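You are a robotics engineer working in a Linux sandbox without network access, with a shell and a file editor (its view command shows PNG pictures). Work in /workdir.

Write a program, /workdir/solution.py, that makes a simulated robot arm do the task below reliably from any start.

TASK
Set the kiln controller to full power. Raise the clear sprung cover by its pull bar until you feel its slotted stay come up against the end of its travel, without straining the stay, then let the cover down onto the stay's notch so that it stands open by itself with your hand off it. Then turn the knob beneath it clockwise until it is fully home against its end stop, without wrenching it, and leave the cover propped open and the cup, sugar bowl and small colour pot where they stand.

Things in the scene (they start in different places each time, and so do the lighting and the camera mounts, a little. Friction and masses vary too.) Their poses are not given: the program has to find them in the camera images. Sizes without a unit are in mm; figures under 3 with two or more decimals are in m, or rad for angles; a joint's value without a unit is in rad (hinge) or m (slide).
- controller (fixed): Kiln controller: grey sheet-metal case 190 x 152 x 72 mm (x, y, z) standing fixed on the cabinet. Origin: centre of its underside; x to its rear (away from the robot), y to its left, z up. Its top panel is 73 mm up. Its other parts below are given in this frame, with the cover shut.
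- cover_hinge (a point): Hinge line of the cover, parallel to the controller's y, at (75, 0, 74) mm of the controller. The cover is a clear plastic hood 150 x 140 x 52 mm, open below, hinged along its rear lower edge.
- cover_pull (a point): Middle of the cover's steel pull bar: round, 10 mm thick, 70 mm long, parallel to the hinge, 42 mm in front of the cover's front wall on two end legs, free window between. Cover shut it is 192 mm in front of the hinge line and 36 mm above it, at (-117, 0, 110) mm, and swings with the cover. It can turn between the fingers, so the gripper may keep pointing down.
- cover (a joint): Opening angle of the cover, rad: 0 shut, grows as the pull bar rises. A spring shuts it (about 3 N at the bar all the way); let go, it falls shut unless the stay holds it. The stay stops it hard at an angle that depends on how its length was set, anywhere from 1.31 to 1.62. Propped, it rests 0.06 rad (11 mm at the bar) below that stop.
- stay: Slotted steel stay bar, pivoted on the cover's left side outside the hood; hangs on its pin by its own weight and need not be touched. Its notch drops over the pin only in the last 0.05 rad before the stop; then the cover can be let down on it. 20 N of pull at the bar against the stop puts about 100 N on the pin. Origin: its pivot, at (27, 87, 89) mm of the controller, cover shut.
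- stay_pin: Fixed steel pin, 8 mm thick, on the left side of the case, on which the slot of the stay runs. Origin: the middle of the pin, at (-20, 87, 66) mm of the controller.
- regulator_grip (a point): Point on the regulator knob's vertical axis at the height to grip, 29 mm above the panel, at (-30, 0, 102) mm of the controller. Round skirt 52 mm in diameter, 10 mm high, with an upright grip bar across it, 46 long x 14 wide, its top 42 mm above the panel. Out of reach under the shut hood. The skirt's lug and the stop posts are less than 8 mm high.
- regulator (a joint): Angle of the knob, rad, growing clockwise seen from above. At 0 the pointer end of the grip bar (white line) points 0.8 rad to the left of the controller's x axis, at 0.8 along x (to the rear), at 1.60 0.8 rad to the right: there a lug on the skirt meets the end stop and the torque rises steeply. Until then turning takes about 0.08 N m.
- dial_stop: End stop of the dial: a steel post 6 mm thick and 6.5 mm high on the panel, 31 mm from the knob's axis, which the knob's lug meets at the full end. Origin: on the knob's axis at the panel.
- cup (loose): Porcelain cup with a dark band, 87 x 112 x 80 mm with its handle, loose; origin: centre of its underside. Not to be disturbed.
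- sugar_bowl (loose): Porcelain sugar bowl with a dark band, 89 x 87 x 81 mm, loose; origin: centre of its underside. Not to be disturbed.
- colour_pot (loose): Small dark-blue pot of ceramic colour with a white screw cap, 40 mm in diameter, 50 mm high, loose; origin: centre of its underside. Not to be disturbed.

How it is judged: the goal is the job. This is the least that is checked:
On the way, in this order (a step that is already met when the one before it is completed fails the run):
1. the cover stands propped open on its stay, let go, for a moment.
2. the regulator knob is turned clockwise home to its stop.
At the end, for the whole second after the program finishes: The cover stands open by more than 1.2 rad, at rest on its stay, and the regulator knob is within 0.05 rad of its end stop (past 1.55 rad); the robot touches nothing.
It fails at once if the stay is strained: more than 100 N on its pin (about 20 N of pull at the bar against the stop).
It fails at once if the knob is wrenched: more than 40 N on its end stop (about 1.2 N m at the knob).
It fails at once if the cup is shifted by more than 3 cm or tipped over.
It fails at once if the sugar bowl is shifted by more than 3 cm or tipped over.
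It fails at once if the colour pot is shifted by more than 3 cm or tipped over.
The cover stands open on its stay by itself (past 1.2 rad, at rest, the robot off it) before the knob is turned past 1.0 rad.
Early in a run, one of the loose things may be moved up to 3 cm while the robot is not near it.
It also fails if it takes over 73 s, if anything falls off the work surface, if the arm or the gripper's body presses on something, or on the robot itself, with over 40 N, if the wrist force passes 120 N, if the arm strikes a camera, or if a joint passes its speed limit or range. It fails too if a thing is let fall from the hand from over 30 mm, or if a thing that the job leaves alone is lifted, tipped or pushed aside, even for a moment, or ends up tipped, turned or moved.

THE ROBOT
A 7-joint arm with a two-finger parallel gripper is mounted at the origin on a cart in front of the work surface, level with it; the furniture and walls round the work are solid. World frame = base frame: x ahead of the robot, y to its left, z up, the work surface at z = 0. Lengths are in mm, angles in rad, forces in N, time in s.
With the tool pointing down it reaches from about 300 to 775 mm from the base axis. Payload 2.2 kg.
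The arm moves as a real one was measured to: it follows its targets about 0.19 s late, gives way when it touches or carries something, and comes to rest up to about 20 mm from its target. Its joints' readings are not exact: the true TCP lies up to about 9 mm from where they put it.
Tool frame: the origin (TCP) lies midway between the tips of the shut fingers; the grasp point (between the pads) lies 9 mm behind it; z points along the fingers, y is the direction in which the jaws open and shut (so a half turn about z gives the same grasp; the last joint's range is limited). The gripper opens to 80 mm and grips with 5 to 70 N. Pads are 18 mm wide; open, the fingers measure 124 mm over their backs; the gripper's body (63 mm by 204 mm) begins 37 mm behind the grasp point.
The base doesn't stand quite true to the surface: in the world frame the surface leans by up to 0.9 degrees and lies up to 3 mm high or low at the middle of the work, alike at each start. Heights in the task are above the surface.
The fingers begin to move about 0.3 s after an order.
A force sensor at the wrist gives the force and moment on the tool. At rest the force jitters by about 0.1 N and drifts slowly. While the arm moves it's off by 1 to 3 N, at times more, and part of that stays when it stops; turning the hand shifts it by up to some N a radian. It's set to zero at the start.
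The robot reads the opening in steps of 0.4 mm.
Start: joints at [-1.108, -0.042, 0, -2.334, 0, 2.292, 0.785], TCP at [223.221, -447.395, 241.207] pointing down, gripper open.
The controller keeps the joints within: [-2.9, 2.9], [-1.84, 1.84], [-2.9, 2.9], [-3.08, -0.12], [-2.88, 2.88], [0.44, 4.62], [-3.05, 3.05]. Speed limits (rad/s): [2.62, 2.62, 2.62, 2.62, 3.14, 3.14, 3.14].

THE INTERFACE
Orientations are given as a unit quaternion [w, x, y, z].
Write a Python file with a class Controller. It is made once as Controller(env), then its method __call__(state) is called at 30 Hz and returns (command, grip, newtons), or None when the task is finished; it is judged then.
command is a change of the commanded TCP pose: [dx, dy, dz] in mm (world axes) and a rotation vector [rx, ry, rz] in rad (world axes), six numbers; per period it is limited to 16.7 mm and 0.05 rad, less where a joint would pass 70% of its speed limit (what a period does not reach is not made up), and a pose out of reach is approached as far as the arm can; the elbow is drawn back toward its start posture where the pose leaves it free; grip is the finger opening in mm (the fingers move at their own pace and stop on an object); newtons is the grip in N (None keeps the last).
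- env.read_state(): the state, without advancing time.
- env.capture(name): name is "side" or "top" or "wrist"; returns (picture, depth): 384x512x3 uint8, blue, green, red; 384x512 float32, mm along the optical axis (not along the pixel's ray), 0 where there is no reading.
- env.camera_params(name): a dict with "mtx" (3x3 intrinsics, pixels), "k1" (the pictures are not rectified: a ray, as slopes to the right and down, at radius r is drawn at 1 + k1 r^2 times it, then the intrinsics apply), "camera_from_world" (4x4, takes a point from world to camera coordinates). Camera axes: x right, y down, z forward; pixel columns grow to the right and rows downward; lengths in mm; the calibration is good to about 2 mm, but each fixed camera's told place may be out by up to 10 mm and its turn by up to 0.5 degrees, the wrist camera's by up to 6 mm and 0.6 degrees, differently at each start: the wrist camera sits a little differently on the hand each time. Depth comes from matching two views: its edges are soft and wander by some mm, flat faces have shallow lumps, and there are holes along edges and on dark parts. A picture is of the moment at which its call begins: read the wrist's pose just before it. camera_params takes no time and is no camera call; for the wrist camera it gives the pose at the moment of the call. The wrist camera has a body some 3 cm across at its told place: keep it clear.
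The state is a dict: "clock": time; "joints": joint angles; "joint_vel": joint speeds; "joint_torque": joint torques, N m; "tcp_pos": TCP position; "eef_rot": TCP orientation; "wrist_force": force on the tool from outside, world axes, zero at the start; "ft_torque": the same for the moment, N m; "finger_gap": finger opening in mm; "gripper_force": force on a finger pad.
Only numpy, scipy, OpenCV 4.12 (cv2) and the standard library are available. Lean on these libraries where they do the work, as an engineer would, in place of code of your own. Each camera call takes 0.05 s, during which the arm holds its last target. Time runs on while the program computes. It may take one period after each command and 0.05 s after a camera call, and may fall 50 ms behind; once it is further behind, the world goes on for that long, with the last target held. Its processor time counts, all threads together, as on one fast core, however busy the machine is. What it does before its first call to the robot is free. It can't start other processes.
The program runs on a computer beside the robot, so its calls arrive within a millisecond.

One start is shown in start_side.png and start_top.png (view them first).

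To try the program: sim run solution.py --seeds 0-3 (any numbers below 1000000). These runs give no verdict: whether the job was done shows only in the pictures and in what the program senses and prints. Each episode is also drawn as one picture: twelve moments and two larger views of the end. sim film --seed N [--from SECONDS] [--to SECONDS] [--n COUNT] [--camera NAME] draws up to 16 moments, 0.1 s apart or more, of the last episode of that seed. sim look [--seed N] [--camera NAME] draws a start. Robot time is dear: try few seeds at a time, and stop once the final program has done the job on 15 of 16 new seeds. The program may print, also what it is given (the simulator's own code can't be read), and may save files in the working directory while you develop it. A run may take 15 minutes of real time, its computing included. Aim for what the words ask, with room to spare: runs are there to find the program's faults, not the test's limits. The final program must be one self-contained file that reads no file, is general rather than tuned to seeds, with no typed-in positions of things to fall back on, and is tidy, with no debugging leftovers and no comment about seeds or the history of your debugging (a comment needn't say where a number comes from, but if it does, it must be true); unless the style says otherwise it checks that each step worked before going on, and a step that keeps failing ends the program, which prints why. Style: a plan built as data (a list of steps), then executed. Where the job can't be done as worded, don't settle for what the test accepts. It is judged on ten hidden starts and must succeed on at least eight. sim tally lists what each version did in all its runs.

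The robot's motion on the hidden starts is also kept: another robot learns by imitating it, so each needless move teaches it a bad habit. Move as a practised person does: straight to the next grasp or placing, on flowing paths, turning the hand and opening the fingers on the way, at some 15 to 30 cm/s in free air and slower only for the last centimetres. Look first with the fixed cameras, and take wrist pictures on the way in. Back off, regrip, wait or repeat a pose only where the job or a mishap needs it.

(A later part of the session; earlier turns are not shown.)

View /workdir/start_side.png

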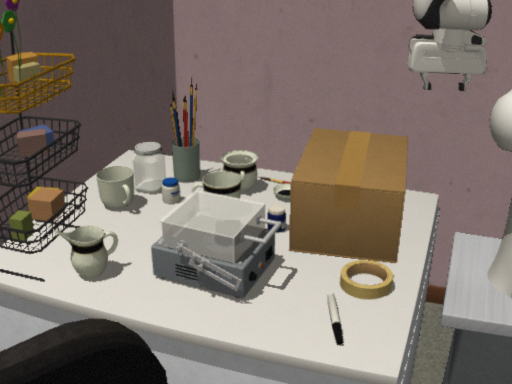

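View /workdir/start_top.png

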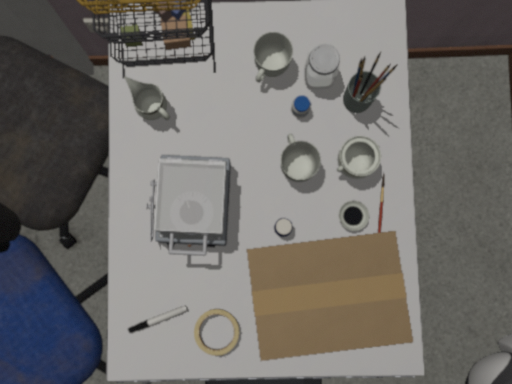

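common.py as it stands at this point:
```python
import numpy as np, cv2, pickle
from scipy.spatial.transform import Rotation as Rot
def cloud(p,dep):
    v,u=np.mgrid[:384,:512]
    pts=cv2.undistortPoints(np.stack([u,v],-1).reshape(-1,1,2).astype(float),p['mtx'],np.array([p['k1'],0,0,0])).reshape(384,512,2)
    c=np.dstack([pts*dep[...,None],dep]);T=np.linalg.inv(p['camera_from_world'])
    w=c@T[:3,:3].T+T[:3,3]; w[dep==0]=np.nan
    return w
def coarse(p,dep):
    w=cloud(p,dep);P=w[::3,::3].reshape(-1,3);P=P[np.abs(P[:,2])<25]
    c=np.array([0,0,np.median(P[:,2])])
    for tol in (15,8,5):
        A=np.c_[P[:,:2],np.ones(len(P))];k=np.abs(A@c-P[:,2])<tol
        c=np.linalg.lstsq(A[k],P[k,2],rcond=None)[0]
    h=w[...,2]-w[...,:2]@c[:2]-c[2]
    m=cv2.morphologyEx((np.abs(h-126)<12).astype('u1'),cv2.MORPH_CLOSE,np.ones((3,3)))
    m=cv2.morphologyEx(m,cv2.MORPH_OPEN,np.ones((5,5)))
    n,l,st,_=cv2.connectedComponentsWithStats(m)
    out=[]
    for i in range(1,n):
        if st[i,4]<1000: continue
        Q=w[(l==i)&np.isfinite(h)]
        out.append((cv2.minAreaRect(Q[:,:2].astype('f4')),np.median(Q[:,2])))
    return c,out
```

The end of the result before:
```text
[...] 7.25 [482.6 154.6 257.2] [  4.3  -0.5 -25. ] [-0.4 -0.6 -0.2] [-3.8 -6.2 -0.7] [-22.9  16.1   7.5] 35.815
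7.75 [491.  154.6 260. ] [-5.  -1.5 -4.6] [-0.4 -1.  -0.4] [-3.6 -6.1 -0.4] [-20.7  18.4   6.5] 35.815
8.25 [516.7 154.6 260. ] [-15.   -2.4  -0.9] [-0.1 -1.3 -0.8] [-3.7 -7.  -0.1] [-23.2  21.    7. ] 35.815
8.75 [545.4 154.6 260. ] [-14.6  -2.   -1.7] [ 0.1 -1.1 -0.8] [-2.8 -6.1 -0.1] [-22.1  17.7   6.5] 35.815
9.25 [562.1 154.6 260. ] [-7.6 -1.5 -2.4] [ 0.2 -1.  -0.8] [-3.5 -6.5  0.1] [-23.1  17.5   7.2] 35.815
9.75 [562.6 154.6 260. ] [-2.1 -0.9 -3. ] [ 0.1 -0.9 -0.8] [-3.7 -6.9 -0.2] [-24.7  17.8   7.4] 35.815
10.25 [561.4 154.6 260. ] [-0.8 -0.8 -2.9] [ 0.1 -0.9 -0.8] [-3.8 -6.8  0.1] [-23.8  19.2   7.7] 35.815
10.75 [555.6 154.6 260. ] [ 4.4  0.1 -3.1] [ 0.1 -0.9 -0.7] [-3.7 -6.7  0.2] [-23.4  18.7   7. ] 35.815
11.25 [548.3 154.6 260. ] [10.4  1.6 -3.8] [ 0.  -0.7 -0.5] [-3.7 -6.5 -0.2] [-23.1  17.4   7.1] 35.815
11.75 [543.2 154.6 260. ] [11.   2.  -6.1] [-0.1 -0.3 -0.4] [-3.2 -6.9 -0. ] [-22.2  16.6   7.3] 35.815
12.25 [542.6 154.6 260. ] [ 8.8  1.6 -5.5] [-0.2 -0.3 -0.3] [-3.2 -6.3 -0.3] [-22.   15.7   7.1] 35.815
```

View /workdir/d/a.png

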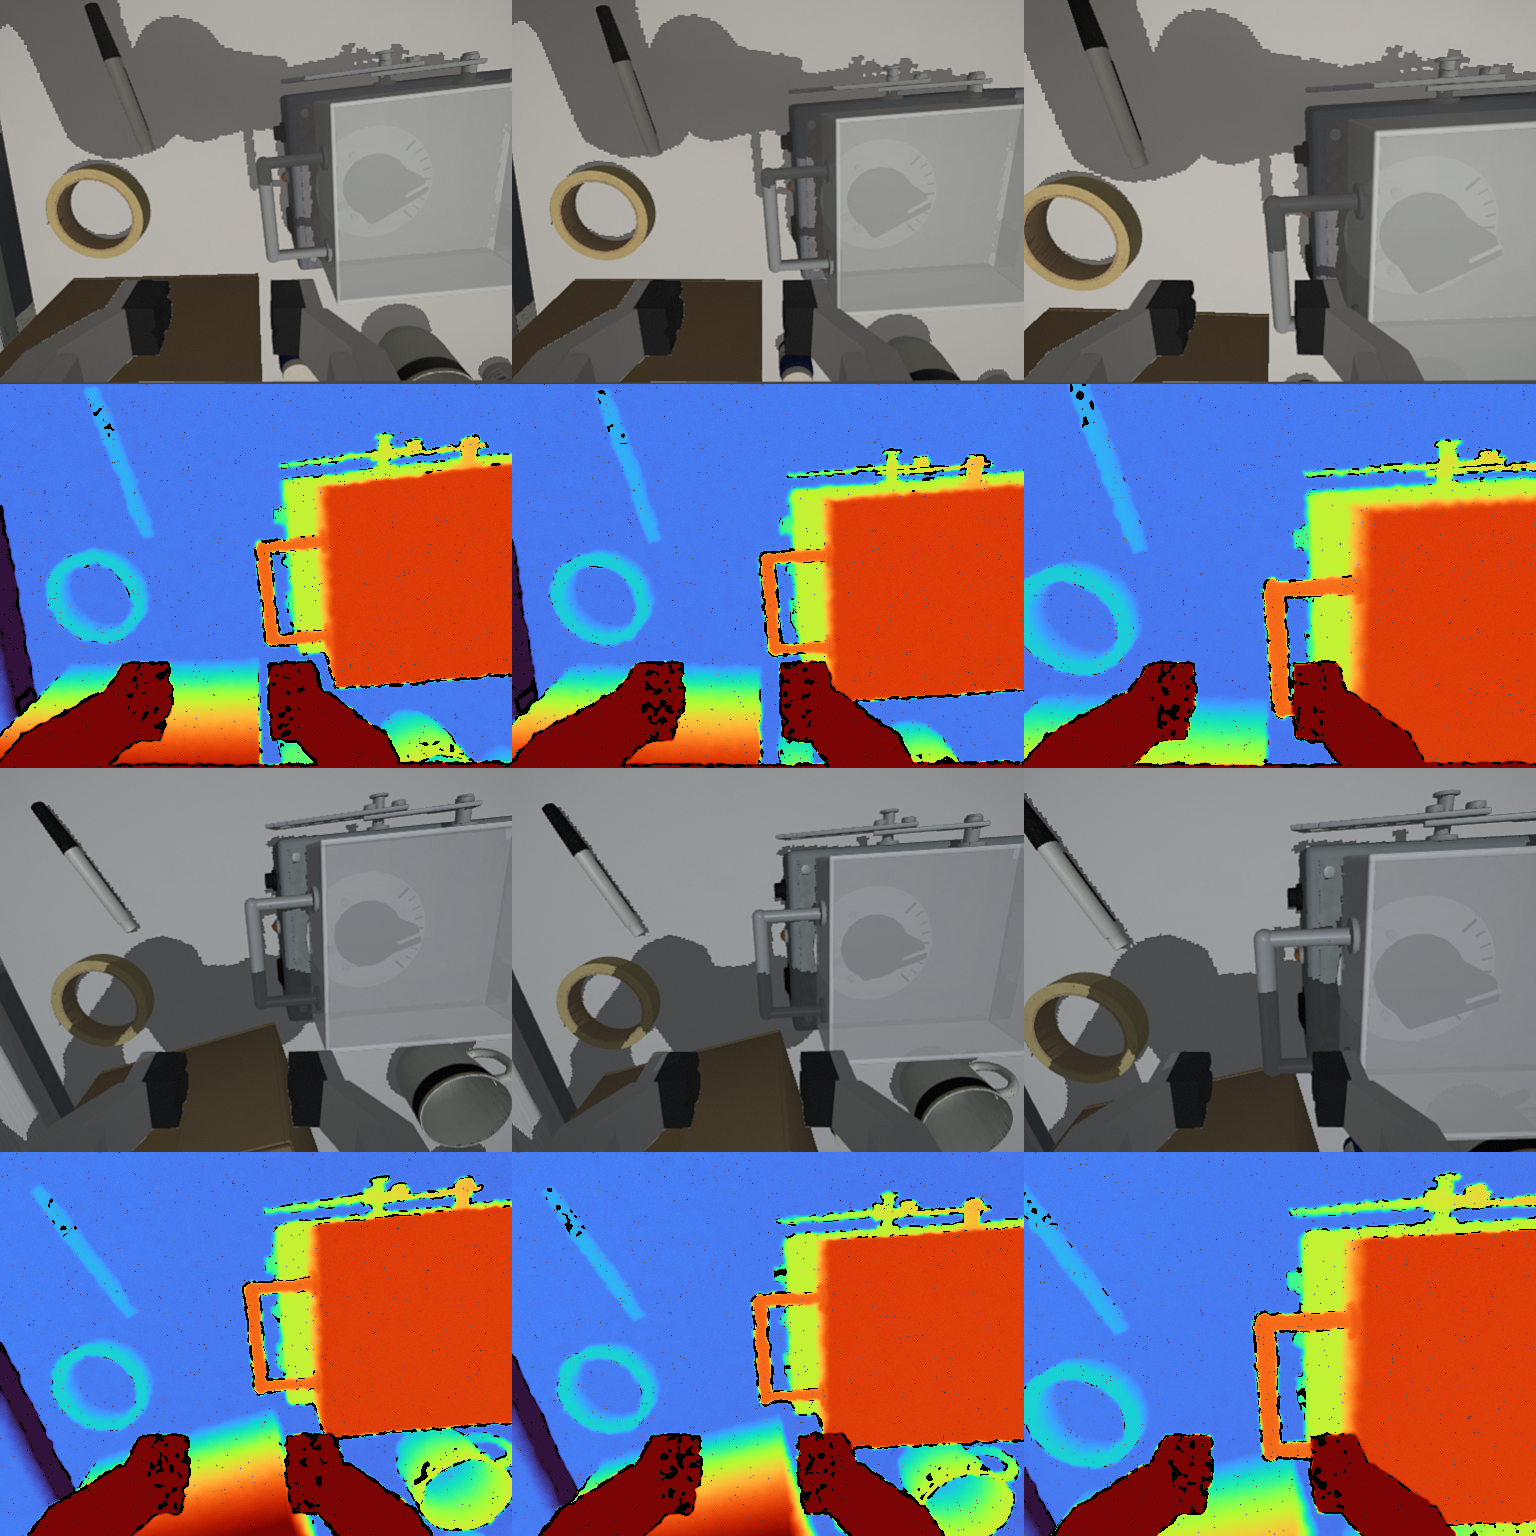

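```bash
cd /workdir; cat > geo.py <<'E'
import numpy as np
from scipy.spatial.transform import Rotation as Rot
from scipy.spatial import cKDTree as K
def box(lo,hi,s=4):
    g=np.stack(np.meshgrid(*[np.linspace(a,b,max(2,int((b-a)/s)+1)) for a,b in zip(lo,hi)],indexing='ij'),-1).reshape(-1,3)
    return g[((g==lo)|(g==hi)).any(1)]
def hand(gap):
    P=[box([-31.5,-102,-112],[31.5,102,-46]),box([52,-8,-108],[82,23,-78]),box([-42,-42,-260],[42,42,-112],6)]
    for s in (1,-1):
        P+=[box([-9,gap/2,-18],[9,gap/2+14,0],3)*[1,s,1],box([-10,gap/2,-46],[10,gap/2+22,-18],3)*[1,s,1]]
    return np.vstack(P)
def cover(th):
    h=box([-150,-70,0],[0,70,52],3);h=h[(h[:,2]>0)|(np.abs(h[:,1])==70)|(h[:,0]==-150)]
    h=np.vstack([h,box([-197,-40,31],[-187,40,41],2),box([-192,30,31],[-150,40,41],2),box([-192,-40,31],[-150,-30,41],2)])
    h=Rot.from_euler('y',th).apply(h)+[75,0,74]
    piv=Rot.from_euler('y',th).apply([-48,87,15])+[75,0,74];d=np.array([-20,87,66])-piv
    return np.vstack([h]+[piv+np.linspace(-.15,1.2,50)[:,None]*d+o for o in ([0,0,8],[0,8,8],[0,-8,8])])
def att(yaw,tilt): return Rot.from_euler('z',yaw)*Rot.from_euler('y',-tilt)*Rot.from_euler('x',np.pi)
case=K(box([-95,-76,0],[95,76,73],3))
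def carton(c,psi):
    b=Rot.from_euler('z',.11).apply(box([-215,-295,0],[0,0,153],4))+[474,38,0]
    return Rot.from_euler('z',-psi).apply(b-[c[0],c[1],0])
if __name__=='__main__':
    H=hand(14)[::2];C=K(cover(1.25));Bs=[K(carton((565,130),p)) for p in (-.2,0,.2)]
    print(att(0,.5).apply([0,0,1]))
    for tilt in (0,.2,.3,.4,.5,.6):
        print('tilt',tilt)
        r=[]
        for yaw in np.linspace(.8,-.8,9):
            R=att(yaw,tilt);P=R.apply(H+[0,0,9])+[-30,0,102]
            r.append([C.query(P)[0].min(),case.query(P)[0].min()]+[B.query(P)[0].min() for B in Bs])
        print(np.array(r).T.round())
E
python3 geo.py
python3 - <<'E'
import sys;sys.path.insert(0,'/workdir')
from common import *
np.set_printoptions(precision=2,suppress=True)
def peak(v):
    h,e=np.histogram(v,np.arange(v.min()-1,v.max()+1,.5));h=np.convolve(h,[1,2,3,2,1],'same');m=e[h.argmax()]+.25
    return np.median(v[np.abs(v-m)<1.5])
O=[]
Ds=[pickle.load(open(f'/workdir/d/s{k}.pkl','rb')) for k in range(8)]
for D in Ds:
    s=D['state'];R=Rot.from_quat(s['eef_rot'],scalar_first=True).as_matrix()
    w=(cloud(D['wrist'][0],D['wrist'][2])-s['tcp_pos'])@R
    P=w[(D['wrist'][2]>0)&(D['wrist'][2]<150)]
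    P=P[(np.abs(P[:,0])<17)&(P[:,2]>-27)&(P[:,2]<6)]
    ys=[peak(P[(P[:,1]*g>32)&(P[:,1]*g<48)&(P[:,2]>-13),1]) for g in (1,-1)];y=np.mean(ys)
    a=np.abs(P[:,1]-y)-s['finger_gap']/2
    Q=P[(a>2)&(a<7)];x=peak(Q[Q[:,2]>-13,0]);z=peak(Q[(Q[:,0]<x-3)&(Q[:,0]>x-15),2])
    O.append((x,y,z));print(np.array([x,y,z,ys[0]-ys[1]]))
print(np.mean(O,0),np.std(O,0))
E
```

```text
[ 4.79425539e-01 -1.22464680e-16 -8.77582562e-01]
tilt 0
[[ 1.  1.  1.  9. 15.  9.  2.  1.  1.]
 [20. 20. 20. 20. 20. 20. 20. 20. 20.]
 [75. 63. 48. 30. 11. 12. 14. 11. 17.]
 [77. 71. 61. 47. 28. 10.  7.  9.  6.]
 [74. 73. 68. 59. 46. 28. 10.  2.  4.]]
tilt 0.2
[[ 1.  1.  1.  2.  2.  1.  1.  1.  1.]
 [18. 18. 18. 18. 18. 18. 18. 18. 18.]
 [61. 51. 37. 19.  6. 12. 14. 11. 25.]
 [63. 58. 49. 35. 17.  1.  7.  8.  6.]
 [61. 60. 56. 47. 34. 17.  2.  2.  4.]]
tilt 0.3
[[ 1.  4.  4.  5.  7.  7.  8.  8.  1.]
 [18. 18. 18. 18. 18. 18. 18. 18. 18.]
 [50. 44. 30. 12.  6. 12. 14. 14. 29.]
 [52. 47. 41. 28. 11.  1.  7.  8.  8.]
 [50. 49. 46. 40. 28. 11.  2.  2.  4.]]
tilt 0.4
[[ 1. 11. 11. 13. 16. 15. 16. 12.  1.]
 [17. 17. 17. 17. 17. 17. 17. 17. 17.]
 [39. 36. 22.  5.  6. 12. 14. 18. 34.]
 [41. 36. 33. 21.  5.  1.  7.  9. 12.]
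 [38. 38. 35. 32. 20.  4.  1.  2.  4.]]
tilt 0.5
[[ 1. 16. 18. 20. 23. 23. 23. 16.  1.]
 [17. 17. 17. 17. 17. 17. 17. 17. 17.]
 [28. 28. 14.  1.  6. 12. 14. 22. 38.]
 [30. 25. 25. 13.  2.  1.  7.  8. 16.]
 [27. 27. 24. 23. 12.  1.  1.  2.  4.]]
tilt 0.6
[[ 4. 21. 26. 28. 32. 31. 31. 20.  4.]
 [17. 17. 16. 17. 17. 17. 16. 17. 17.]
 [17. 18.  6.  1.  6. 12. 14. 26. 42.]
 [19. 14. 16.  4.  1.  1.  7.  8. 20.]
 [16. 16. 14. 14.  4.  0.  1.  2.  4.]]
[  6.43  -4.23 -20.05  80.82]
[  3.79   0.51 -17.75  81.28]
[  5.64   2.12 -20.71  80.7 ]
[  9.41   0.19 -21.6   80.33]
[ 12.51   1.19 -15.62  81.11]
[  9.86   0.02 -14.19  80.48]
[  8.62   1.79 -23.23  80.49]
[  8.51  -2.12 -19.93  81.11]
[  8.1   -0.07 -19.14] [2.55 1.99 2.86]
```

```bash
cd /workdir; python3 - <<'E'
from common import *
np.set_printoptions(precision=1,suppress=True)
for f in ('p5804','p5988'):
    log,shots=pickle.load(open(f'd/{f}.pkl','rb'))
    n,st,p,im,dep=shots[3];w=cloud(p,dep)
    print('table',np.nanmedian(w[150:260,150:230,2]),'hood',np.nanmedian(w[150:250,350:480,2]))
    P=w[(dep>170)&(w[...,1]<60)&(w[...,0]<500)&(w[...,2]>60)]
    for x in range(300,500,20):
        Q=P[(P[:,0]>x)&(P[:,0]<x+20)]
        if len(Q)>20:print(x,np.percentile(Q[:,1],[50,95]),Q[:,2].max())
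for k in range(8):
    D=pickle.load(open(f'd/s{k}.pkl','rb'));c,o=coarse(D['top'][0],D['top'][2]);w=cloud(D['top'][0],D['top'][2]);h=w[...,2]-w[...,:2]@c[:2]-c[2]
    print('carton h',np.nanmedian(h[270:320,280:360]))
a=cv2.resize(D['side'][1][0:110,390:512],None,fx=7,fy=7,interpolation=cv2.INTER_CUBIC)
cv2.imwrite('d/a.png',a)
E
```

View /workdir/d/a.png

View /workdir/pics/film_10_0.png

```text
table 6.683343509429221 hood 134.04371569877364
300 [13.6 25.5] 152.04565888640553
320 [23.2 54. ] 158.5129780072771
380 [27.4 41.4] 162.48785314714684
400 [29.1 37.1] 165.27601625766508
420 [31.5 33.2] 157.59496627458515
440 [34.4 36.4] 159.8828600469859
460 [37.3 39. ] 154.880164141072
480 [29.8 38.1] 132.83870821540603
table 7.072529530048428 hood 133.48792049151015
360 [22.7 27. ] 142.4707079708413
380 [24.1 33.5] 164.7850629754264
400 [26.7 31.8] 158.16935949711643
420 [29.3 31.4] 155.53738309082732
440 [32.1 33.6] 155.1506218561852
460 [35.1 37.1] 159.6757509377227
480 [25.7 37.6] 161.48045766707816
carton h 158.78555876430474
carton h 159.52228309371003
carton h 158.781892949339
carton h 158.66912585905266
carton h 158.60767745832538
carton h 156.98993819437388
carton h 158.58420922509418
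carton h 160.75958527799781
```

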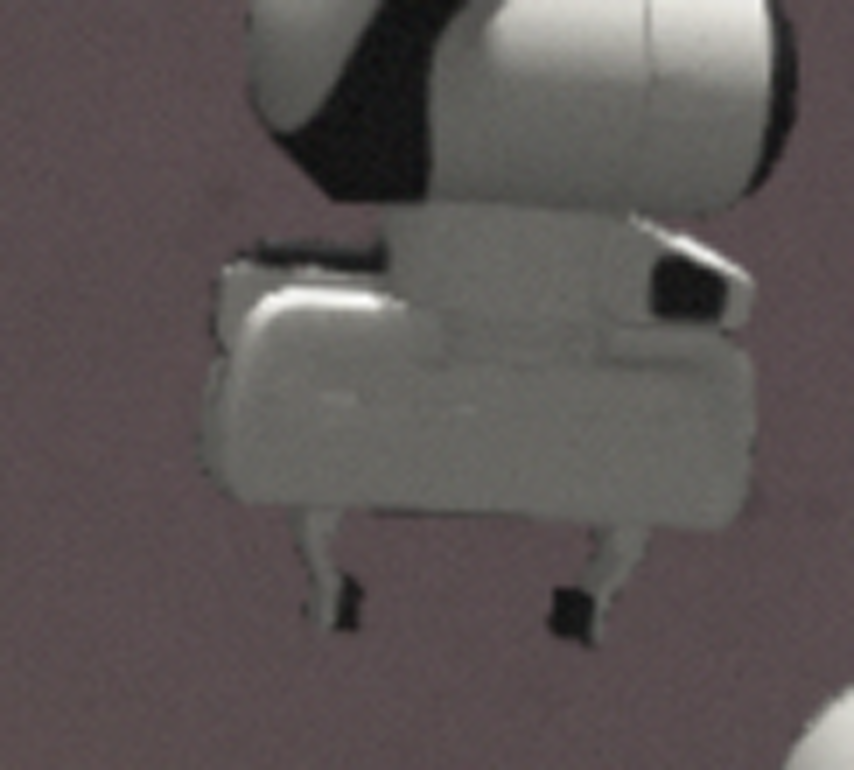

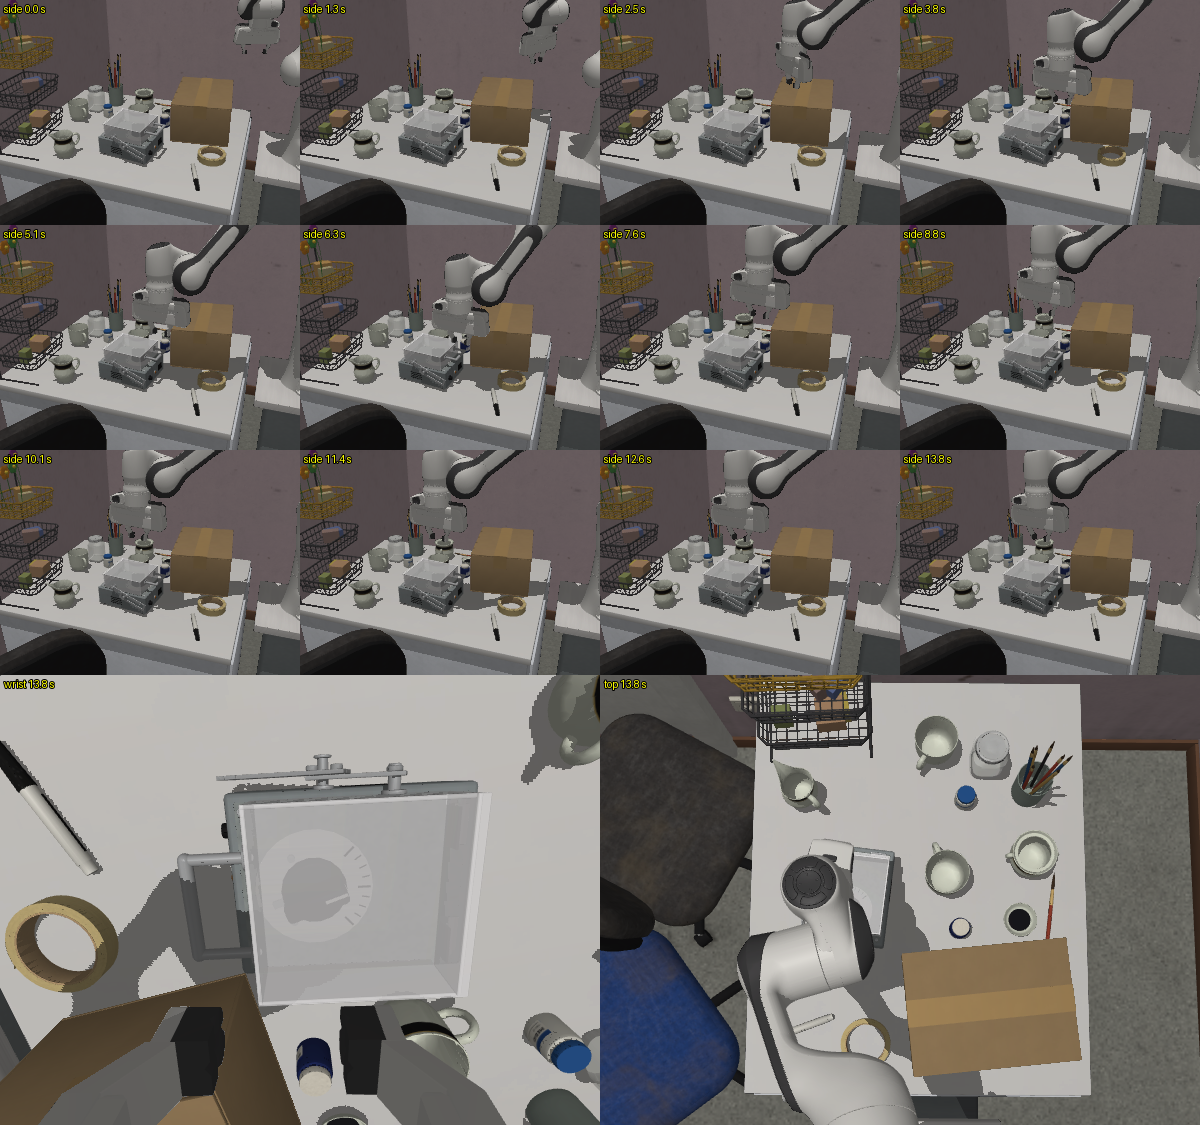

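```bash
cd /workdir; cat > geo2.py <<'E'
from geo import *
PARTS=[([-22,-103,-138],[22,103,-46]),([-32,-45,-112],[32,45,-70]),([-44,-44,-170],[44,44,-112]),([-55,-55,-290],[55,55,-165]),([50,-10,-110],[84,25,-76])]
def clear(P,R,p,which=False):
    Q=R.inv().apply(P-p);o=[]
    for lo,hi in PARTS:
        d=np.maximum(lo-Q,Q-hi);o.append((np.linalg.norm(np.maximum(d,0),axis=1)+np.minimum(d.max(1),0)).min())
    return np.array(o) if which else min(o)
def carton(c,psi):
    b=Rot.from_euler('z',.11).apply(box([-120,-150,90],[0,0,160],4))+[480,40,0]
    return Rot.from_euler('z',-psi).apply(b-[c[0],c[1],0])
if __name__=='__main__':
  Cs=[cover(t) for t in (1.25,1.4)];Bs=[carton((570,132),p) for p in (-.17,.17)]+[carton((585,150),0)]
  for gz in (104,):
    for tilt in (0,.15,.3,.4,.5,.6):
        print('tilt',tilt)
        r=[]
        for yaw in np.linspace(.8,-.8,9):
            R=att(yaw,tilt);p=R.apply([0,0,9])+[-30,0,gz]
            r.append([clear(P,R,p) for P in Cs+Bs])
        print(np.array(r).T.round())
E
python3 geo2.py
```

```text
tilt 0
[[-17. -13.   1.   6.  11.   6.   1. -13. -17.]
 [ -6.   4.  17.  17.  17.  17.  17.   4.  -6.]
 [ 74.  66.  59.  41.  21.   9.  11.   9.  22.]
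 [ 74.  72.  66.  58.  52.  33.  15.   1.   3.]
 [ 99.  92.  85.  73.  53.  36.  28.  30.  28.]]
tilt 0.15
[[-13.   0.   0.   1.   1.   1.   0.   0. -13.]
 [  3.  11.   9.  10.  13.  12.  14.  19.   3.]
 [ 61.  57.  50.  32.  13.   9.  11.  12.  27.]
 [ 61.  60.  55.  49.  43.  25.   6.   1.   3.]
 [ 82.  76.  72.  64.  44.  29.  28.  30.  29.]]
tilt 0.3
[[-2.  0. -0.  1.  4.  4.  5.  8. -2.]
 [12. 22. 22. 23. 27. 26. 27. 27. 12.]
 [45. 42. 39. 21.  4.  9. 11. 17. 32.]
 [44. 43. 39. 36. 32. 15. -1.  1.  3.]
 [66. 59. 57. 53. 34. 22. 28. 30. 32.]]
tilt 0.4
[[ 2.  7.  7.  9. 13. 12. 13. 15.  2.]
 [15. 30. 30. 31. 35. 34. 35. 31. 15.]
 [33. 32. 31. 14.  3.  9. 11. 20. 36.]
 [33. 32. 28. 27. 25.  8. -5.  1.  3.]
 [55. 49. 47. 44. 26. 20. 28. 30. 34.]]
tilt 0.5
[[ 6. 14. 15. 17. 21. 19. 20. 22.  6.]
 [17. 35. 37. 39. 42. 41. 42. 35. 17.]
 [22. 24. 22.  6.  3.  9. 11. 23. 40.]
 [22. 21. 17. 20. 16.  0. -5.  1.  3.]
 [44. 38. 39. 35. 18. 20. 28. 30. 37.]]
tilt 0.6
[[ 9. 20. 21. 24. 28. 27. 27. 28.  9.]
 [20. 40. 43. 46. 50. 49. 47. 36. 20.]
 [12. 19. 13. -2.  3.  9. 12. 26. 44.]
 [12. 10.  5. 14.  8. -6. -5.  1.  6.]
 [33. 27. 33. 25. 11. 20. 28. 30. 40.]]
```

```bash
cd /workdir; cat > solution.py <<'E'
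"""Prop the kiln controller's cover open on its stay, then turn the knob to full power.

Lengths are in mm, angles in rad, forces in N, moments in N m.  A hand pose is the vector
(x, y, z, yaw, tilt) of the grasp point: yaw is the heading of the tool's x axis, and tilt
swings the fingers from straight down toward that heading.
"""
from collections import Counter, deque, namedtuple

import cv2
import numpy as np
from scipy.interpolate import BPoly
from scipy.optimize import least_squares
from scipy.spatial.transform import Rotation

# The plan.  When a step fails, `mend` is run and the plan resumes at the step `resume`.
Step = namedtuple("Step", "action args mend resume", defaults=({}, None, None))
PLAN = [
    Step("survey"),
    Step("reach_bar", dict(opening=30), "back_off", "reach_bar"),
    Step("grip", dict(width=10, newtons=20), "back_off", "reach_bar"),
    Step("raise_cover", dict(pull=4.0), "set_cover_down", "reach_bar"),
    Step("lower_onto_notch", dict(push=2.0), None, "raise_cover"),
    Step("let_go", dict(opening=34)),
    Step("reach_knob", dict(opening=34), "back_off", "reach_knob"),
    Step("grip", dict(width=14, newtons=25), "back_off", "reach_knob"),
    Step("turn_knob", dict(torque=0.25), "back_off", "reach_knob"),
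    Step("let_go", dict(opening=34)),
    Step("withdraw", dict(distance=50), None, "reach_knob"),
]
TRIES = 3

# The kiln controller, in its own frame.
HOOD_SIZE = (150.0, 140.0)
HOOD_TOP = 126.0
HINGE = np.array([75.0, 0.0, 74.0])
BAR = np.array([-117.0, 0.0, 110.0])
BAR_HALF, BAR_RADIUS, LEG_LENGTH = 35.0, 5.0, 42.0
SWING = np.linalg.norm(BAR - HINGE)
SHUT_ELEVATION = np.arctan2(BAR[2] - HINGE[2], HINGE[0] - BAR[0])
STOP_RANGE = (1.31, 1.62)
NOTCH_DROP = 0.06
KNOB = np.array([-30.0, 0.0, 102.0])
KNOB_TOP = 115.0
KNOB_BAR = (46.0, 14.0)
KNOB_CENTRED, KNOB_HOME = 0.8, 1.6

# The robot.
DT = 1 / 30
LAG_TICKS = 6
GRASP_DEPTH = 9.0
PAD_SIDE, PAD_BACK = 8.5, -19.0     # tool x of a pad's side face, tool z of its rear ledge
UP = np.array([0.0, 0.0, 1.0])


class StepFailed(Exception):
    pass


def attitude(yaw, tilt):
    return Rotation.from_euler("ZYX", [yaw, -tilt, np.pi])


def hand_rotation(state):
    return Rotation.from_quat(state["eef_rot"], scalar_first=True)


def wrap(angle, period):
    return (angle + period / 2) % period - period / 2


def dead_band(value, width):
    return value - np.clip(value, -width, width)


class Frame:
    """An upright frame: an origin and a heading."""

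    def __init__(self, origin, yaw):
        self.origin, self.yaw = np.asarray(origin, float), yaw
        self.axes = Rotation.from_euler("z", yaw).as_matrix()

    def to_world(self, points):
        return points @ self.axes.T + self.origin

    def to_local(self, points):
        return (points - self.origin) @ self.axes


def bar_at(angle):
    """Middle of the pull bar in the controller's frame, for an opening angle."""
    elevation = angle + SHUT_ELEVATION
    return HINGE + SWING * np.array([-np.cos(elevation), 0.0, np.sin(elevation)])


# ---------------------------------------------------------------- perception

def point_image(params, depth, stride):
    """World point of every stride-th pixel, NaN where there is no reading."""
    rows, cols = np.mgrid[:depth.shape[0]:stride, :depth.shape[1]:stride]
    pixels = np.dstack([cols, rows]).reshape(-1, 1, 2).astype(np.float32)
    rays = cv2.undistortPoints(pixels, params["mtx"], np.array([params["k1"], 0, 0, 0]))
    z = depth[::stride, ::stride].reshape(-1, 1)
    points = np.c_[rays[:, 0], np.ones(len(z))] * np.where(z > 0, z, np.nan)
    pose = np.linalg.inv(params["camera_from_world"])
    return (points @ pose[:3, :3].T + pose[:3, 3]).reshape(*rows.shape, 3)


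def densest(values):
    """Value about which most of the values gather."""
    if len(values) < 15:
        raise StepFailed("too few depth readings")
    counts, edges = np.histogram(values, np.arange(values.min() - 2, values.max() + 2, 0.5))
    peak = edges[np.convolve(counts, [1, 2, 3, 2, 1], "same").argmax()] + 0.25
    return np.median(values[np.abs(values - peak) < 1.5])


def find_hood(points):
    """Rough frame of the controller, from the shut hood's top in an overhead point image."""
    low = points[np.abs(points[..., 2]) < 25][::5]
    design = np.c_[low[:, :2], np.ones(len(low))]
    plane = np.array([0.0, 0.0, np.median(low[:, 2])])
    for tolerance in (15, 8, 5):
        near = np.abs(design @ plane - low[:, 2]) < tolerance
        plane = np.linalg.lstsq(design[near], low[near, 2], rcond=None)[0]
    level = np.abs(points[..., 2] - points[..., :2] @ plane[:2] - plane[2] - HOOD_TOP) < 12
    mask = cv2.morphologyEx(level.astype(np.uint8), cv2.MORPH_CLOSE, np.ones((3, 3)))
    mask = cv2.morphologyEx(mask, cv2.MORPH_OPEN, np.ones((5, 5)))
    count, labels, stats, _ = cv2.connectedComponentsWithStats(mask)
    found = []
    for label in range(1, count):
        if stats[label, cv2.CC_STAT_AREA] > 500:
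            patch = points[(labels == label) & level][:, :2].astype(np.float32)
            centre, size, degrees = cv2.minAreaRect(patch)
            misfit = np.abs(np.sort(size) - np.sort(HOOD_SIZE)).max()
            found.append((misfit, centre, wrap(np.radians(degrees), np.pi / 2)))
    if not found or min(found)[0] > 30:
        raise StepFailed("the hood is not seen from above")
    _, centre, yaw = min(found)
    return Frame([*centre, 0.0], yaw)


def finger_offset(points, gap):
    """How far from their true place the wrist camera puts the open pads (tool frame)."""
    points = points[(np.abs(points[:, 0]) < 17) & (np.abs(points[:, 2] + 11) < 16)]
    tips = points[points[:, 2] > -13]
    y = np.mean([densest(tips[np.abs(tips[:, 1] - side * gap / 2) < 8, 1]) for side in (1, -1)])
    pads = points[np.abs(np.abs(points[:, 1] - y) - gap / 2 - 4.5) < 2.5]
    x = densest(pads[pads[:, 2] > -13, 0])
    z = densest(pads[np.abs(pads[:, 0] - x + 9) < 6, 2])
    return np.array([x - PAD_SIDE, y, z - PAD_BACK])


def handle_distance(points):
    """Distance of points (controller frame) from the surface of the shut pull bar and legs."""
    x, y, z = (points - BAR).T
    y = np.abs(y) - BAR_HALF
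    bar = np.hypot(x, np.maximum(y, 0))
    leg = np.hypot(y, x - np.clip(x, 0, LEG_LENGTH))
    return np.hypot(np.minimum(bar, leg), z) - BAR_RADIUS


def fit_handle(points, guess):
    """Frame of the controller, from a close view of the shut hood and its pull bar."""
    local = guess.to_local(points)
    top = local[(np.abs(local[:, 0] + 30) < 25) & (np.abs(local[:, 1]) < 45)
                & (np.abs(local[:, 2] - HOOD_TOP) < 20)]
    rise = densest(top[:, 2]) - HOOD_TOP
    local = local - rise * UP
    local = local[(np.abs(local - BAR - [0, 0, 3]) < [40, 65, 5]).all(axis=1)]
    if len(local) < 60:
        raise StepFailed("the pull bar is not seen")
    front = np.percentile(local[:, 0], 10)
    local = local[local[:, 0] < front + 0.7 * LEG_LENGTH]
    middle = np.mean(np.percentile(local[:, 1], [3, 97]))
    fit = least_squares(lambda v: handle_distance(Frame(v[:3], v[3]).to_local(local) + BAR),
                        [front, middle, BAR[2], 0.0], x_scale=[1, 1, 1, 0.03],
                        loss="soft_l1", f_scale=0.7, max_nfev=15)
    if np.median(np.abs(fit.fun)) > 1.5 or abs(fit.x[3]) > 0.2:
        raise StepFailed("what is seen does not fit the pull bar")
    bar = guess.to_world(np.array([fit.x[0], fit.x[1], BAR[2] + rise]))
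    return Frame(Frame(bar, guess.yaw + fit.x[3]).to_world(-BAR), guess.yaw + fit.x[3])


def fit_knob(points, case):
    """Frame at the knob's gripping point, headed along its grip bar."""
    local = case.to_local(points)
    local = local[(np.hypot(*(local - KNOB)[:, :2].T) < 36) & (np.abs(local[:, 2] - KNOB_TOP) < 9)]
    height = densest(local[:, 2])
    top = local[np.abs(local[:, 2] - height) < 2.5, :2]
    centre, size, _ = cv2.minAreaRect(top.astype(np.float32))
    if np.abs(np.sort(size) - np.sort(KNOB_BAR)).max() > 7:
        raise StepFailed("what is seen does not fit the knob")
    axis = np.linalg.eigh(np.cov(top.T))[1][:, 1]
    heading = wrap(np.arctan2(axis[1], axis[0]), np.pi)
    return Frame(case.to_world(np.array([*centre, height - KNOB_TOP + KNOB[2]])), case.yaw + heading)


# ---------------------------------------------------------------- control

class Controller:
    def __init__(self, env):
        self.env = env
        self.state = env.read_state()
        self.sent = self.state["tcp_pos"].copy(), hand_rotation(self.state)
        self.pose = self.measured()
        self.trail = deque([self.pose] * LAG_TICKS, maxlen=LAG_TICKS)
        self.trim = np.zeros(5)
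        self.opening, self.newtons = 80.0, None
        self.camera_error = np.zeros(3)
        self.tare = np.zeros(3)
        self.case = self.knob = self.cover_angle = None
        self.commands = self.execute(PLAN)

    def __call__(self, state):
        self.state = state
        return next(self.commands, None)

    def execute(self, plan):
        names = [step.action for step in plan]
        failures, index = Counter(), 0
        while index < len(plan):
            step = plan[index]
            try:
                yield from getattr(self, step.action)(**step.args)
                index += 1
            except StepFailed as why:
                failures[index] += 1
                print(f"{step.action} failed: {why}")
                if step.mend:
                    yield from getattr(self, step.mend)()
                if failures[index] == TRIES:
                    print(f"Giving up: {step.action} failed {TRIES} times.")
                    return
                index = names.index(step.resume) if step.resume else index
        print("The cover stands on its stay and the knob is home.")

    # -- sensing

    def measured(self):
        rotation = hand_rotation(self.state)
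        yaw, pitch, _ = rotation.as_euler("ZYX")
        return np.r_[self.state["tcp_pos"] - rotation.apply(GRASP_DEPTH * UP), yaw, -pitch]

    def force(self):
        return self.state["wrist_force"] - self.tare

    def wrist_points(self, stride=2):
        """What the wrist camera sees, in the world, corrected for its mounting error."""
        rotation = hand_rotation(self.env.read_state())
        params = self.env.camera_params("wrist")
        points = point_image(params, self.env.capture("wrist")[1], stride).reshape(-1, 3)
        return points[np.isfinite(points[:, 0])] - rotation.apply(self.camera_error)

    # -- motion

    def command(self, pose, correct=True):
        """One period's command.  In free air the trim takes out the arm's sag and friction."""
        if correct:
            speed = np.linalg.norm((pose - self.trail[0]) * [1, 1, 1, 200, 200]) / (LAG_TICKS * DT)
            gain = 3.0 / (1 + (speed / 110) ** 2)
            limit = np.array([20, 20, 20, 0.06, 0.06])
            self.trim = np.clip(self.trim + gain * DT * (self.trail[0] - self.measured()), -limit, limit)
        self.pose = pose.copy()
        self.trail.append(self.pose)
        target = pose + self.trim
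        rotation = attitude(*target[3:])
        position = target[:3] + rotation.apply(GRASP_DEPTH * UP)
        change = np.r_[position - self.sent[0], (rotation * self.sent[1].inv()).as_rotvec()]
        self.sent = position, rotation
        return change, self.opening, self.newtons

    def glide(self, route, speed, final_speed, looks=()):
        """Follow the Bezier curve from here through the control poses that route() gives.

        looks holds (distance from the end, function) pairs, farthest first; a look may change
        the route, and the change is blended in.
        """
        weights, acceleration = np.array([1, 1, 1, 200, 200]), 600.0
        controls, looks = np.array([self.pose, *route()]), list(looks)
        grid = np.linspace(0, 1, 200)
        u = v = 0.0
        while u < 1:
            if looks and np.linalg.norm(self.measured()[:3] - controls[-1, :3]) < looks[0][0]:
                looks.pop(0)[1]()
            controls[1:] += 0.2 * (np.array(route()) - controls[1:])
            curve = BPoly(controls[:, None], [0, 1])
            steps = np.linalg.norm(np.diff(curve(grid), axis=0) * weights, axis=1)
            length = np.r_[0, np.cumsum(steps)]
            done = np.interp(u, grid, length)
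            left = length[-1] - done
            v = min(speed, v + acceleration * DT,
                    np.sqrt(final_speed ** 2 + 0.5 * acceleration * max(left - 25, 0)),
                    np.sqrt(acceleration * left) + 5)
            u = np.interp(done + v * DT, length, grid)
            yield self.command(curve(u))

    def settle(self, goal, tolerance):
        """Close the last millimetres to a pose."""
        for _ in range(45):
            error = np.linalg.norm(self.measured()[:3] - goal[:3])
            if error < tolerance:
                return
            yield self.command(self.pose + 0.3 * (goal - self.pose))
        if error > 2 * tolerance:
            raise StepFailed(f"the hand stays {error:.0f} mm from its place")

    def guarded(self, motion, newtons=12):
        """Run a motion, and break it off at a sudden force."""
        forces = deque(maxlen=20)
        for command in motion:
            yield command
            forces.append(self.state["wrist_force"])
            if np.linalg.norm(forces[-1] - forces[0]) > newtons:
                raise StepFailed("the hand met something on its way")

    def cover_pose(self, angle):
        return np.r_[self.case.to_world(bar_at(angle)), self.case.yaw + np.pi / 2, 0.0]

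    def felt_cover_angle(self):
        x, _, z = self.case.to_local(self.measured()[:3]) - HINGE
        return np.arctan2(z, -x) - SHUT_ELEVATION

    def opening_direction(self):
        elevation = self.felt_cover_angle() + SHUT_ELEVATION
        return self.case.axes @ [np.sin(elevation), 0.0, np.cos(elevation)]

    def pull(self):
        return -self.force() @ self.opening_direction()

    def swing_cover(self, travel):
        """Carry the bar along its arc for one period, yielding to forces across the arc."""
        along = self.opening_direction()
        across = self.force() - (self.force() @ along) * along
        self.trim[:3] += 3.0 * DT * dead_band(across, 2.0)
        self.cover_angle += travel / SWING
        return self.command(self.cover_pose(self.cover_angle), correct=False)

    def holding(self):
        return 6 < self.state["finger_gap"] < 24

    # -- steps

    def survey(self):
        params = self.env.camera_params("top")
        self.case = find_hood(point_image(params, self.env.capture("top")[1], 1))
        self.camera_error = np.zeros(3)
        seen = hand_rotation(self.state).inv().apply(self.wrist_points(1) - self.state["tcp_pos"])
        self.camera_error = finger_offset(seen, self.state["finger_gap"])
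        yield self.command(self.pose)

    def reach_bar(self, opening):
        self.opening = opening
        rise = max(self.pose[2] - self.cover_pose(0)[2], 40)

        def route():
            return [self.cover_pose(0) + [0, 0, share * rise, 0, 0] for share in (1, 0.8, 0)]

        def look():
            self.case = fit_handle(self.wrist_points(), self.case)

        yield from self.guarded(self.glide(route, 300, 60, [(130, look), (65, look)]))
        yield from self.guarded(self.settle(self.cover_pose(0), 2.5))
        self.cover_angle = 0.0

    def grip(self, width, newtons):
        self.tare = self.state["wrist_force"].copy()
        self.opening, self.newtons = 0.0, newtons
        for tick in range(45):
            yield self.command(self.pose, correct=tick < 9)
            if self.state["gripper_force"] > 0.6 * newtons and abs(self.state["finger_gap"] - width) < 3:
                return
        raise StepFailed(f"the fingers stopped at {self.state['finger_gap']:.0f} mm, not {width} mm")

    def raise_cover(self, pull):
        pulls, speed = deque(maxlen=24), 0.0
        while self.felt_cover_angle() < STOP_RANGE[1] + 0.1:
            ahead = max(STOP_RANGE[0] - 0.06 - self.cover_angle, 0) * SWING
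            speed = min(170, speed + 400 * DT, np.sqrt(30 ** 2 + 400 * ahead))
            yield self.swing_cover(speed * DT)
            if not self.holding():
                raise StepFailed("the bar slipped from the fingers")
            pulls.append(self.pull())
            in_range = self.felt_cover_angle() > STOP_RANGE[0] - 0.08
            if in_range and pulls[-1] - np.median(pulls) > pull:
                self.stop_angle = self.felt_cover_angle()
                return
            if pulls[-1] > 14:
                raise StepFailed("the cover is hard to raise")
        raise StepFailed("no end of the stay's travel was felt")

    def lower_onto_notch(self, push):
        for _ in range(5):
            yield self.swing_cover(-60 * DT)
        while self.felt_cover_angle() > self.stop_angle - 2.2 * NOTCH_DROP:
            yield self.swing_cover(-30 * DT)
            if self.pull() < -push and self.felt_cover_angle() < self.stop_angle - 0.5 * NOTCH_DROP:
                self.rest_angle = self.felt_cover_angle()
                return
        raise StepFailed("the notch did not take the cover")

    def let_go(self, opening):
        self.opening = opening
        for _ in range(45):
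            yield self.command(self.pose, correct=False)
            if self.state["finger_gap"] > opening - 8:
                return
        raise StepFailed("the fingers do not open")

    def reach_knob(self, opening):
        self.opening = opening
        self.knob = Frame(self.case.to_world(KNOB), self.case.yaw + 0.4)
        tilt = np.interp(self.rest_angle, [1.25, 1.55], [0.55, 0.25])
        here = self.pose

        def route():
            goal = np.r_[self.knob.origin, self.knob.yaw, tilt]
            back = np.r_[-attitude(*goal[3:]).apply(UP), 0, 0]
            clear = np.r_[self.case.to_world(np.array([-90, 0, 0]))[:2], here[2] + 40, goal[3:]]
            return [here + [0, 0, 70, 0, 0], clear, goal + 110 * back, goal]

        def look():
            points = self.wrist_points()
            try:
                self.knob = fit_knob(points, self.case)
            except StepFailed as e:
                print(e)

        yield from self.guarded(self.glide(route, 250, 60, [(400, look), (170, look), (120, look), (70, look)]))
        yield from self.guarded(self.settle(route()[-1], 2.5))

    def turn_knob(self, torque):
        yield self.command(self.pose)

    def withdraw(self, distance):
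        goal = self.pose - np.r_[attitude(*self.pose[3:]).apply(distance * UP), 0, 0]
        yield from self.glide(lambda: [goal], 150, 150)
        for _ in range(LAG_TICKS):
            yield self.command(self.pose)

    def back_off(self):
        yield from self.let_go(34)
        yield from self.withdraw(80)

    def set_cover_down(self):
        yield from self.back_off()
E
cat > hook.py <<'E'


import pickle as _pk, functools as _ft, time as _tm
_Base = Controller
class _Env:
    def __init__(s, e): s.e=e; s.shots=[]; s.own=None
    def read_state(s): return s.e.read_state()
    def camera_params(s,n): return s.e.camera_params(n)
    def capture(s,n):
        st=s.e.read_state(); p=s.e.camera_params(n); r=s.e.capture(n); s.shots.append((n,st,p)+tuple(r)+(s.own.cur,)); return r
def _wrapf(name):
    f=globals()[name]
    def g(*a):
        t=_tm.process_time()
        try: r=f(*a)
        except StepFailed as e:
            _FITS.append((name,str(e))); raise
        _FITS.append((name,(np.round(r.origin,1),round(r.yaw,3)) if isinstance(r,Frame) else np.round(r,2),round(_tm.process_time()-t,3))); return r
    globals()[name]=g
_FITS=[]
for _n in ('find_hood','finger_offset','fit_handle','fit_knob'): _wrapf(_n)
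class Controller(_Base):
    def __init__(s, env):
        s.log=[]; s.cur=''; e=_Env(env); e.own=s; s.marks=[]
        super().__init__(e)
        for n in {p.action for p in PLAN}|{p.mend for p in PLAN if p.mend}:
            def mk(n,f):
                def g(*a,**k):
                    s.cur=n; s.marks.append(f"{n}@{s.state['clock']:.1f}"); return f(*a,**k)
                return g
            setattr(s,n,mk(n,getattr(s,n)))
    def __call__(s, st):
        r=super().__call__(st)
        s.log.append(dict(st=st,cur=s.cur,pose=s.pose.copy(),trim=s.trim.copy(),meas=s.measured(),F=s.force(),ang=s.felt_cover_angle(),pull=s.pull(),cmd=None if r is None else r[0]))
        if r is None:
            tag=f"{s.env.shots[0][2]['camera_from_world'][0,3]:.2f}"
            print('TAG',tag,' '.join(s.marks))
            for f in _FITS: print(*f)
            X={k:v for k,v in s.__dict__.items() if isinstance(v,(float,np.ndarray))}
            X['case']=(s.case.origin,s.case.yaw); X['knob']=s.knob and (s.knob.origin,s.knob.yaw)
            _pk.dump((s.log,s.env.shots,X),open(f'/workdir/d/r{tag}.pkl','wb'))
        return r
E
cat > t1.py <<'E'
import pickle,numpy as np,time
from solution import *
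np.set_printoptions(precision=2,suppress=True)
for f in ('p5804','p5988'):
    log,shots=pickle.load(open(f'd/{f}.pkl','rb'))
    n,st,p,im,dep=shots[0]
    t=time.time();e=finger_offset(hand_rotation(st).inv().apply(point_image(p,dep,1).reshape(-1,3)-st['tcp_pos']),st['finger_gap']);print(e,time.time()-t)
    t=time.time();c=find_hood(point_image(shots[1][2],shots[1][4],1));print(c.origin,c.yaw,time.time()-t)
    for n,st,p,im,dep in shots[2:]:
        t=time.time();P=point_image(p,dep,2).reshape(-1,3)-hand_rotation(st).apply(e);P=P[np.isfinite(P[:,0])]
        r=fit_handle(P,c);print(r.origin,r.to_world(BAR),r.yaw,time.time()-t)
E
python3 t1.py
cat > geo3.py <<'E'
from geo2 import *
from scipy.interpolate import BPoly
from solution import bar_at
def fing(P,R,p,gap=34):
    Q=R.inv().apply(P-p);Q[:,1]=np.abs(Q[:,1]);o=[]
    for lo,hi in (([-9,gap/2,-19],[9,gap/2+14,0]),([-10,gap/2,-46],[10,gap/2+22,-19])):
        d=np.maximum(lo-Q,Q-hi);o.append((np.linalg.norm(np.maximum(d,0),axis=1)+np.minimum(d.max(1),0)).min())
    return min(o)
if __name__=='__main__':
 for th in (1.25,1.4,1.56):
  for ky in (0.1,.8):
    tilt=np.interp(th,[1.25,1.55],[.55,.25]);here=np.r_[bar_at(th),np.pi/2,0];goal=np.r_[-30,0,102,ky,tilt];back=np.r_[-att(ky,tilt).apply([0,0,1]),0,0]
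    C=np.array([here,here+[0,0,70,0,0],np.r_[-90,0,here[2]+40,goal[3:]],goal+110*back,goal]);cv=cover(th);B=carton((570,141),.1)
    r=[]
    for q in BPoly(C[:,None],[0,1])(np.linspace(0,1,17)):
        R=att(*q[3:]);p=q[:3]+R.apply([0,0,9]);r.append([q[0],q[2],clear(cv,R,p),fing(cv,R,p),clear(B,R,p)])
    print(th,ky);print(np.array(r).T.round().astype(int))
E
python3 geo3.py
```

```text
[-1.89 -4.08 -1.02] 0.046187639236450195
[580.15 195.9    0.  ] 0.16337799201277026 0.04307270050048828
[590.74 186.12   6.88] [476.76 159.71 116.88] 0.22772105088451747 0.034394025802612305
[591.25 185.9    6.94] [477.33 159.22 116.94] 0.23013073314656496 0.020904541015625
[591.1  186.35   6.67] [477.03 160.33 116.67] 0.22428927705569543 0.024867773056030273
[-2.83  2.13 -1.77] 0.03699064254760742
[599.27 141.16   0.  ] -0.10757266643740682 0.038064002990722656
[597.06 143.34   5.67] [480.45 152.87 115.67] -0.08156901686653228 0.021854877471923828
[597.41 143.7    5.75] [480.81 153.35 115.75] -0.08249918388529195 0.02347588539123535
[597.46 144.02   5.7 ] [480.85 153.55 115.7 ] -0.08152866679377675 0.02382349967956543
1.25 0.1
[[ 49  46  38  26  13  -2 -17 -30 -42 -52 -59 -63 -63 -60 -53 -43 -30]
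 [268 283 293 300 302 299 294 284 272 256 238 218 197 174 150 126 102]
 [ 31  46  55  61  61  61  60  59  62  71  82  75  67  61  54  33  23]
 [ 11  10  10  16  21  25  33  44  58  66  68  71  77  84  89  68  52]
 [167 180 190 198 201 198 188 172 151 129 106  83  59  37  21  16  15]]
1.25 0.8
[[ 49  46  38  27  14   0 -14 -27 -38 -47 -53 -56 -56 -53 -47 -39 -30]
 [268 283 293 300 302 299 294 284 272 256 238 218 197 174 150 126 102]
 [ 31  46  55  61  61  58  54  49  42  36  37  45  28  16  17  14   8]
 [ 11  10  10  16  20  23  29  37  46  54  52  52  52  57  62  67  59]
 [167 179 188 192 194 190 182 170 153 135 115  94  74  57  42  32  23]]
1.4 0.1
[[ 78  74  65  51  35  18   1 -15 -29 -41 -49 -54 -55 -53 -48 -40 -30]
 [269 285 295 301 304 302 296 287 275 260 242 222 200 177 152 127 102]
 [ 31  46  56  62  63  63  62  62  69  82  84  78  73  68  50  36  34]
 [ 11   9  11  17  23  31  44  60  71  74  79  85  92  97  88  68  51]
 [178 190 198 204 209 208 199 183 163 141 118  94  71  49  32  28  28]]
1.4 0.8
[[ 78  74  65  51  36  19   2 -13 -26 -37 -44 -49 -50 -48 -44 -37 -30]
 [269 285 295 301 304 302 296 287 275 260 242 222 200 177 152 127 102]
 [ 31  46  56  62  63  61  57  51  44  39  42  45  29  20  20  18  15]
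 [ 11   9  11  17  22  29  40  53  63  63  64  66  67  71  75  78  59]
 [178 190 196 199 200 198 191 179 164 147 127 107  88  73  57  51  39]]
1.56 0.1
[[109 105  93  77  59  39  19   0 -16 -29 -39 -45 -47 -46 -42 -37 -30]
 [266 282 292 299 301 299 294 286 274 260 243 223 202 179 154 128 102]
 [ 32  47  57  63  65  65  63  66  78  91  89  86  81  65  51  44  44]
 [ 12   8  12  18  25  39  57  71  77  85  93 101 107 107  87  67  51]
 [191 201 207 210 213 214 207 192 173 151 128 104  82  60  44  40  40]]
1.56 0.8
[[109 105  94  78  59  39  20   2 -14 -26 -36 -41 -44 -43 -40 -35 -30]
 [266 282 292 299 301 299 294 286 274 260 243 223 202 179 154 128 102]
 [ 32  47  57  63  65  63  59  53  48  48  54  49  37  33  31  27  23]
 [ 12   8  12  18  25  38  54  67  70  74  79  81  84  87  90  78  58]
 [191 201 205 206 204 201 196 186 172 156 137 118 100  85  73  65  55]]
```

```bash
cd /workdir; cat > show.py <<'E'
import pickle,sys,numpy as np
np.set_printoptions(precision=1,suppress=True,linewidth=220)
log,shots,X=pickle.load(open(f'/workdir/d/r{sys.argv[1]}.pkl','rb'))
t0,t1,k=float(sys.argv[2]),float(sys.argv[3]),int(sys.argv[4])
S=np.array([1,1,1,57.3,57.3])
for L in [L for L in log if t0<=L['st']['clock']<=t1][::k]:
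    st=L['st'];print(f"{st['clock']:.2f} {L['cur'][:9]:9}",L['meas']*S,'e',(L['meas']-L['pose'])*S,'tr',L['trim']*S,'F',L['F'],f"a {L['ang']:.3f} p {L['pull']:.1f} g {st['finger_gap']:.1f} {st['gripper_force']:.0f}",'M',st['ft_torque']*100)
E
cat solution.py hook.py > dev.py; sim run dev.py --seeds 0-1
```

```text
seed 0: ran (18.03 s)
  peaks (forces smoothed over 0.04 s; joint_speed as a share of its limit): {'wrist_N': 9.4, 'joint_speed': 0.35}
  printed:
    The cover stands on its stay and the knob is home.
    TAG 44.23 survey@0.0 reach_bar@0.1 grip@4.6 raise_cover@5.2 lower_onto_notch@9.8 let_go@11.3 reach_knob@11.8 grip@14.9 turn_knob@15.4 let_go@15.5 withdraw@15.9
    find_hood (array([600.7, 141.8,   0. ]), np.float64(-0.141)) 0.008
    finger_offset [-2.75  2.2  -1.72] 0.0
    fit_handle (array([595. , 144.9,   5.5]), np.float64(-0.081)) 0.016
    fit_handle (array([597. , 144. ,   5.7]), np.float64(-0.081)) 0.012
    fit_knob (array([567.8, 138.8, 107. ]), np.float64(0.294)) 0.004
    fit_knob (array([568. , 144.2, 106.7]), np.float64(0.262)) 0.004
    fit_knob (array([566.9, 145.7, 107. ]), np.float64(0.256)) 0.0
    fit_knob (array([567.3, 146.3, 106.9]), np.float64(0.218)) 0.0
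seed 1: ran (17.13 s)
  peaks (forces smoothed over 0.04 s; joint_speed as a share of its limit): {'wrist_N': 10.32, 'joint_speed': 0.37}
  printed:
    The cover stands on its stay and the knob is home.
    TAG 42.27 survey@0.0 reach_bar@0.1 grip@4.7 raise_cover@5.3 lower_onto_notch@9.0 let_go@10.5 reach_knob@11.0 grip@14.0 turn_knob@14.5 let_go@14.6 withdraw@15.0
    find_hood (array([580.1, 191.7,   0. ]), np.float64(0.151)) 0.012
    finger_offset [-2.02 -4.22 -1.06] 0.0
    fit_handle (array([588.8, 187. ,   6.5]), np.float64(0.226)) 0.02
    fit_handle (array([590.2, 187.5,   6.5]), np.float64(0.233)) 0.016
    fit_knob (array([563.8, 172.8, 107.2]), np.float64(0.728)) 0.0
    fit_knob (array([562.6, 174.3, 107. ]), np.float64(0.72)) 0.004
    fit_knob (array([561.9, 175.7, 107.1]), np.float64(0.744)) 0.004
    fit_knob (array([560.3, 176.2, 107. ]), np.float64(0.742)) 0.004
seed 0 drawn, picture: /workdir/pics/film_12_0.png
seed 1 drawn, picture: /workdir/pics/film_12_1.png
2 run
```

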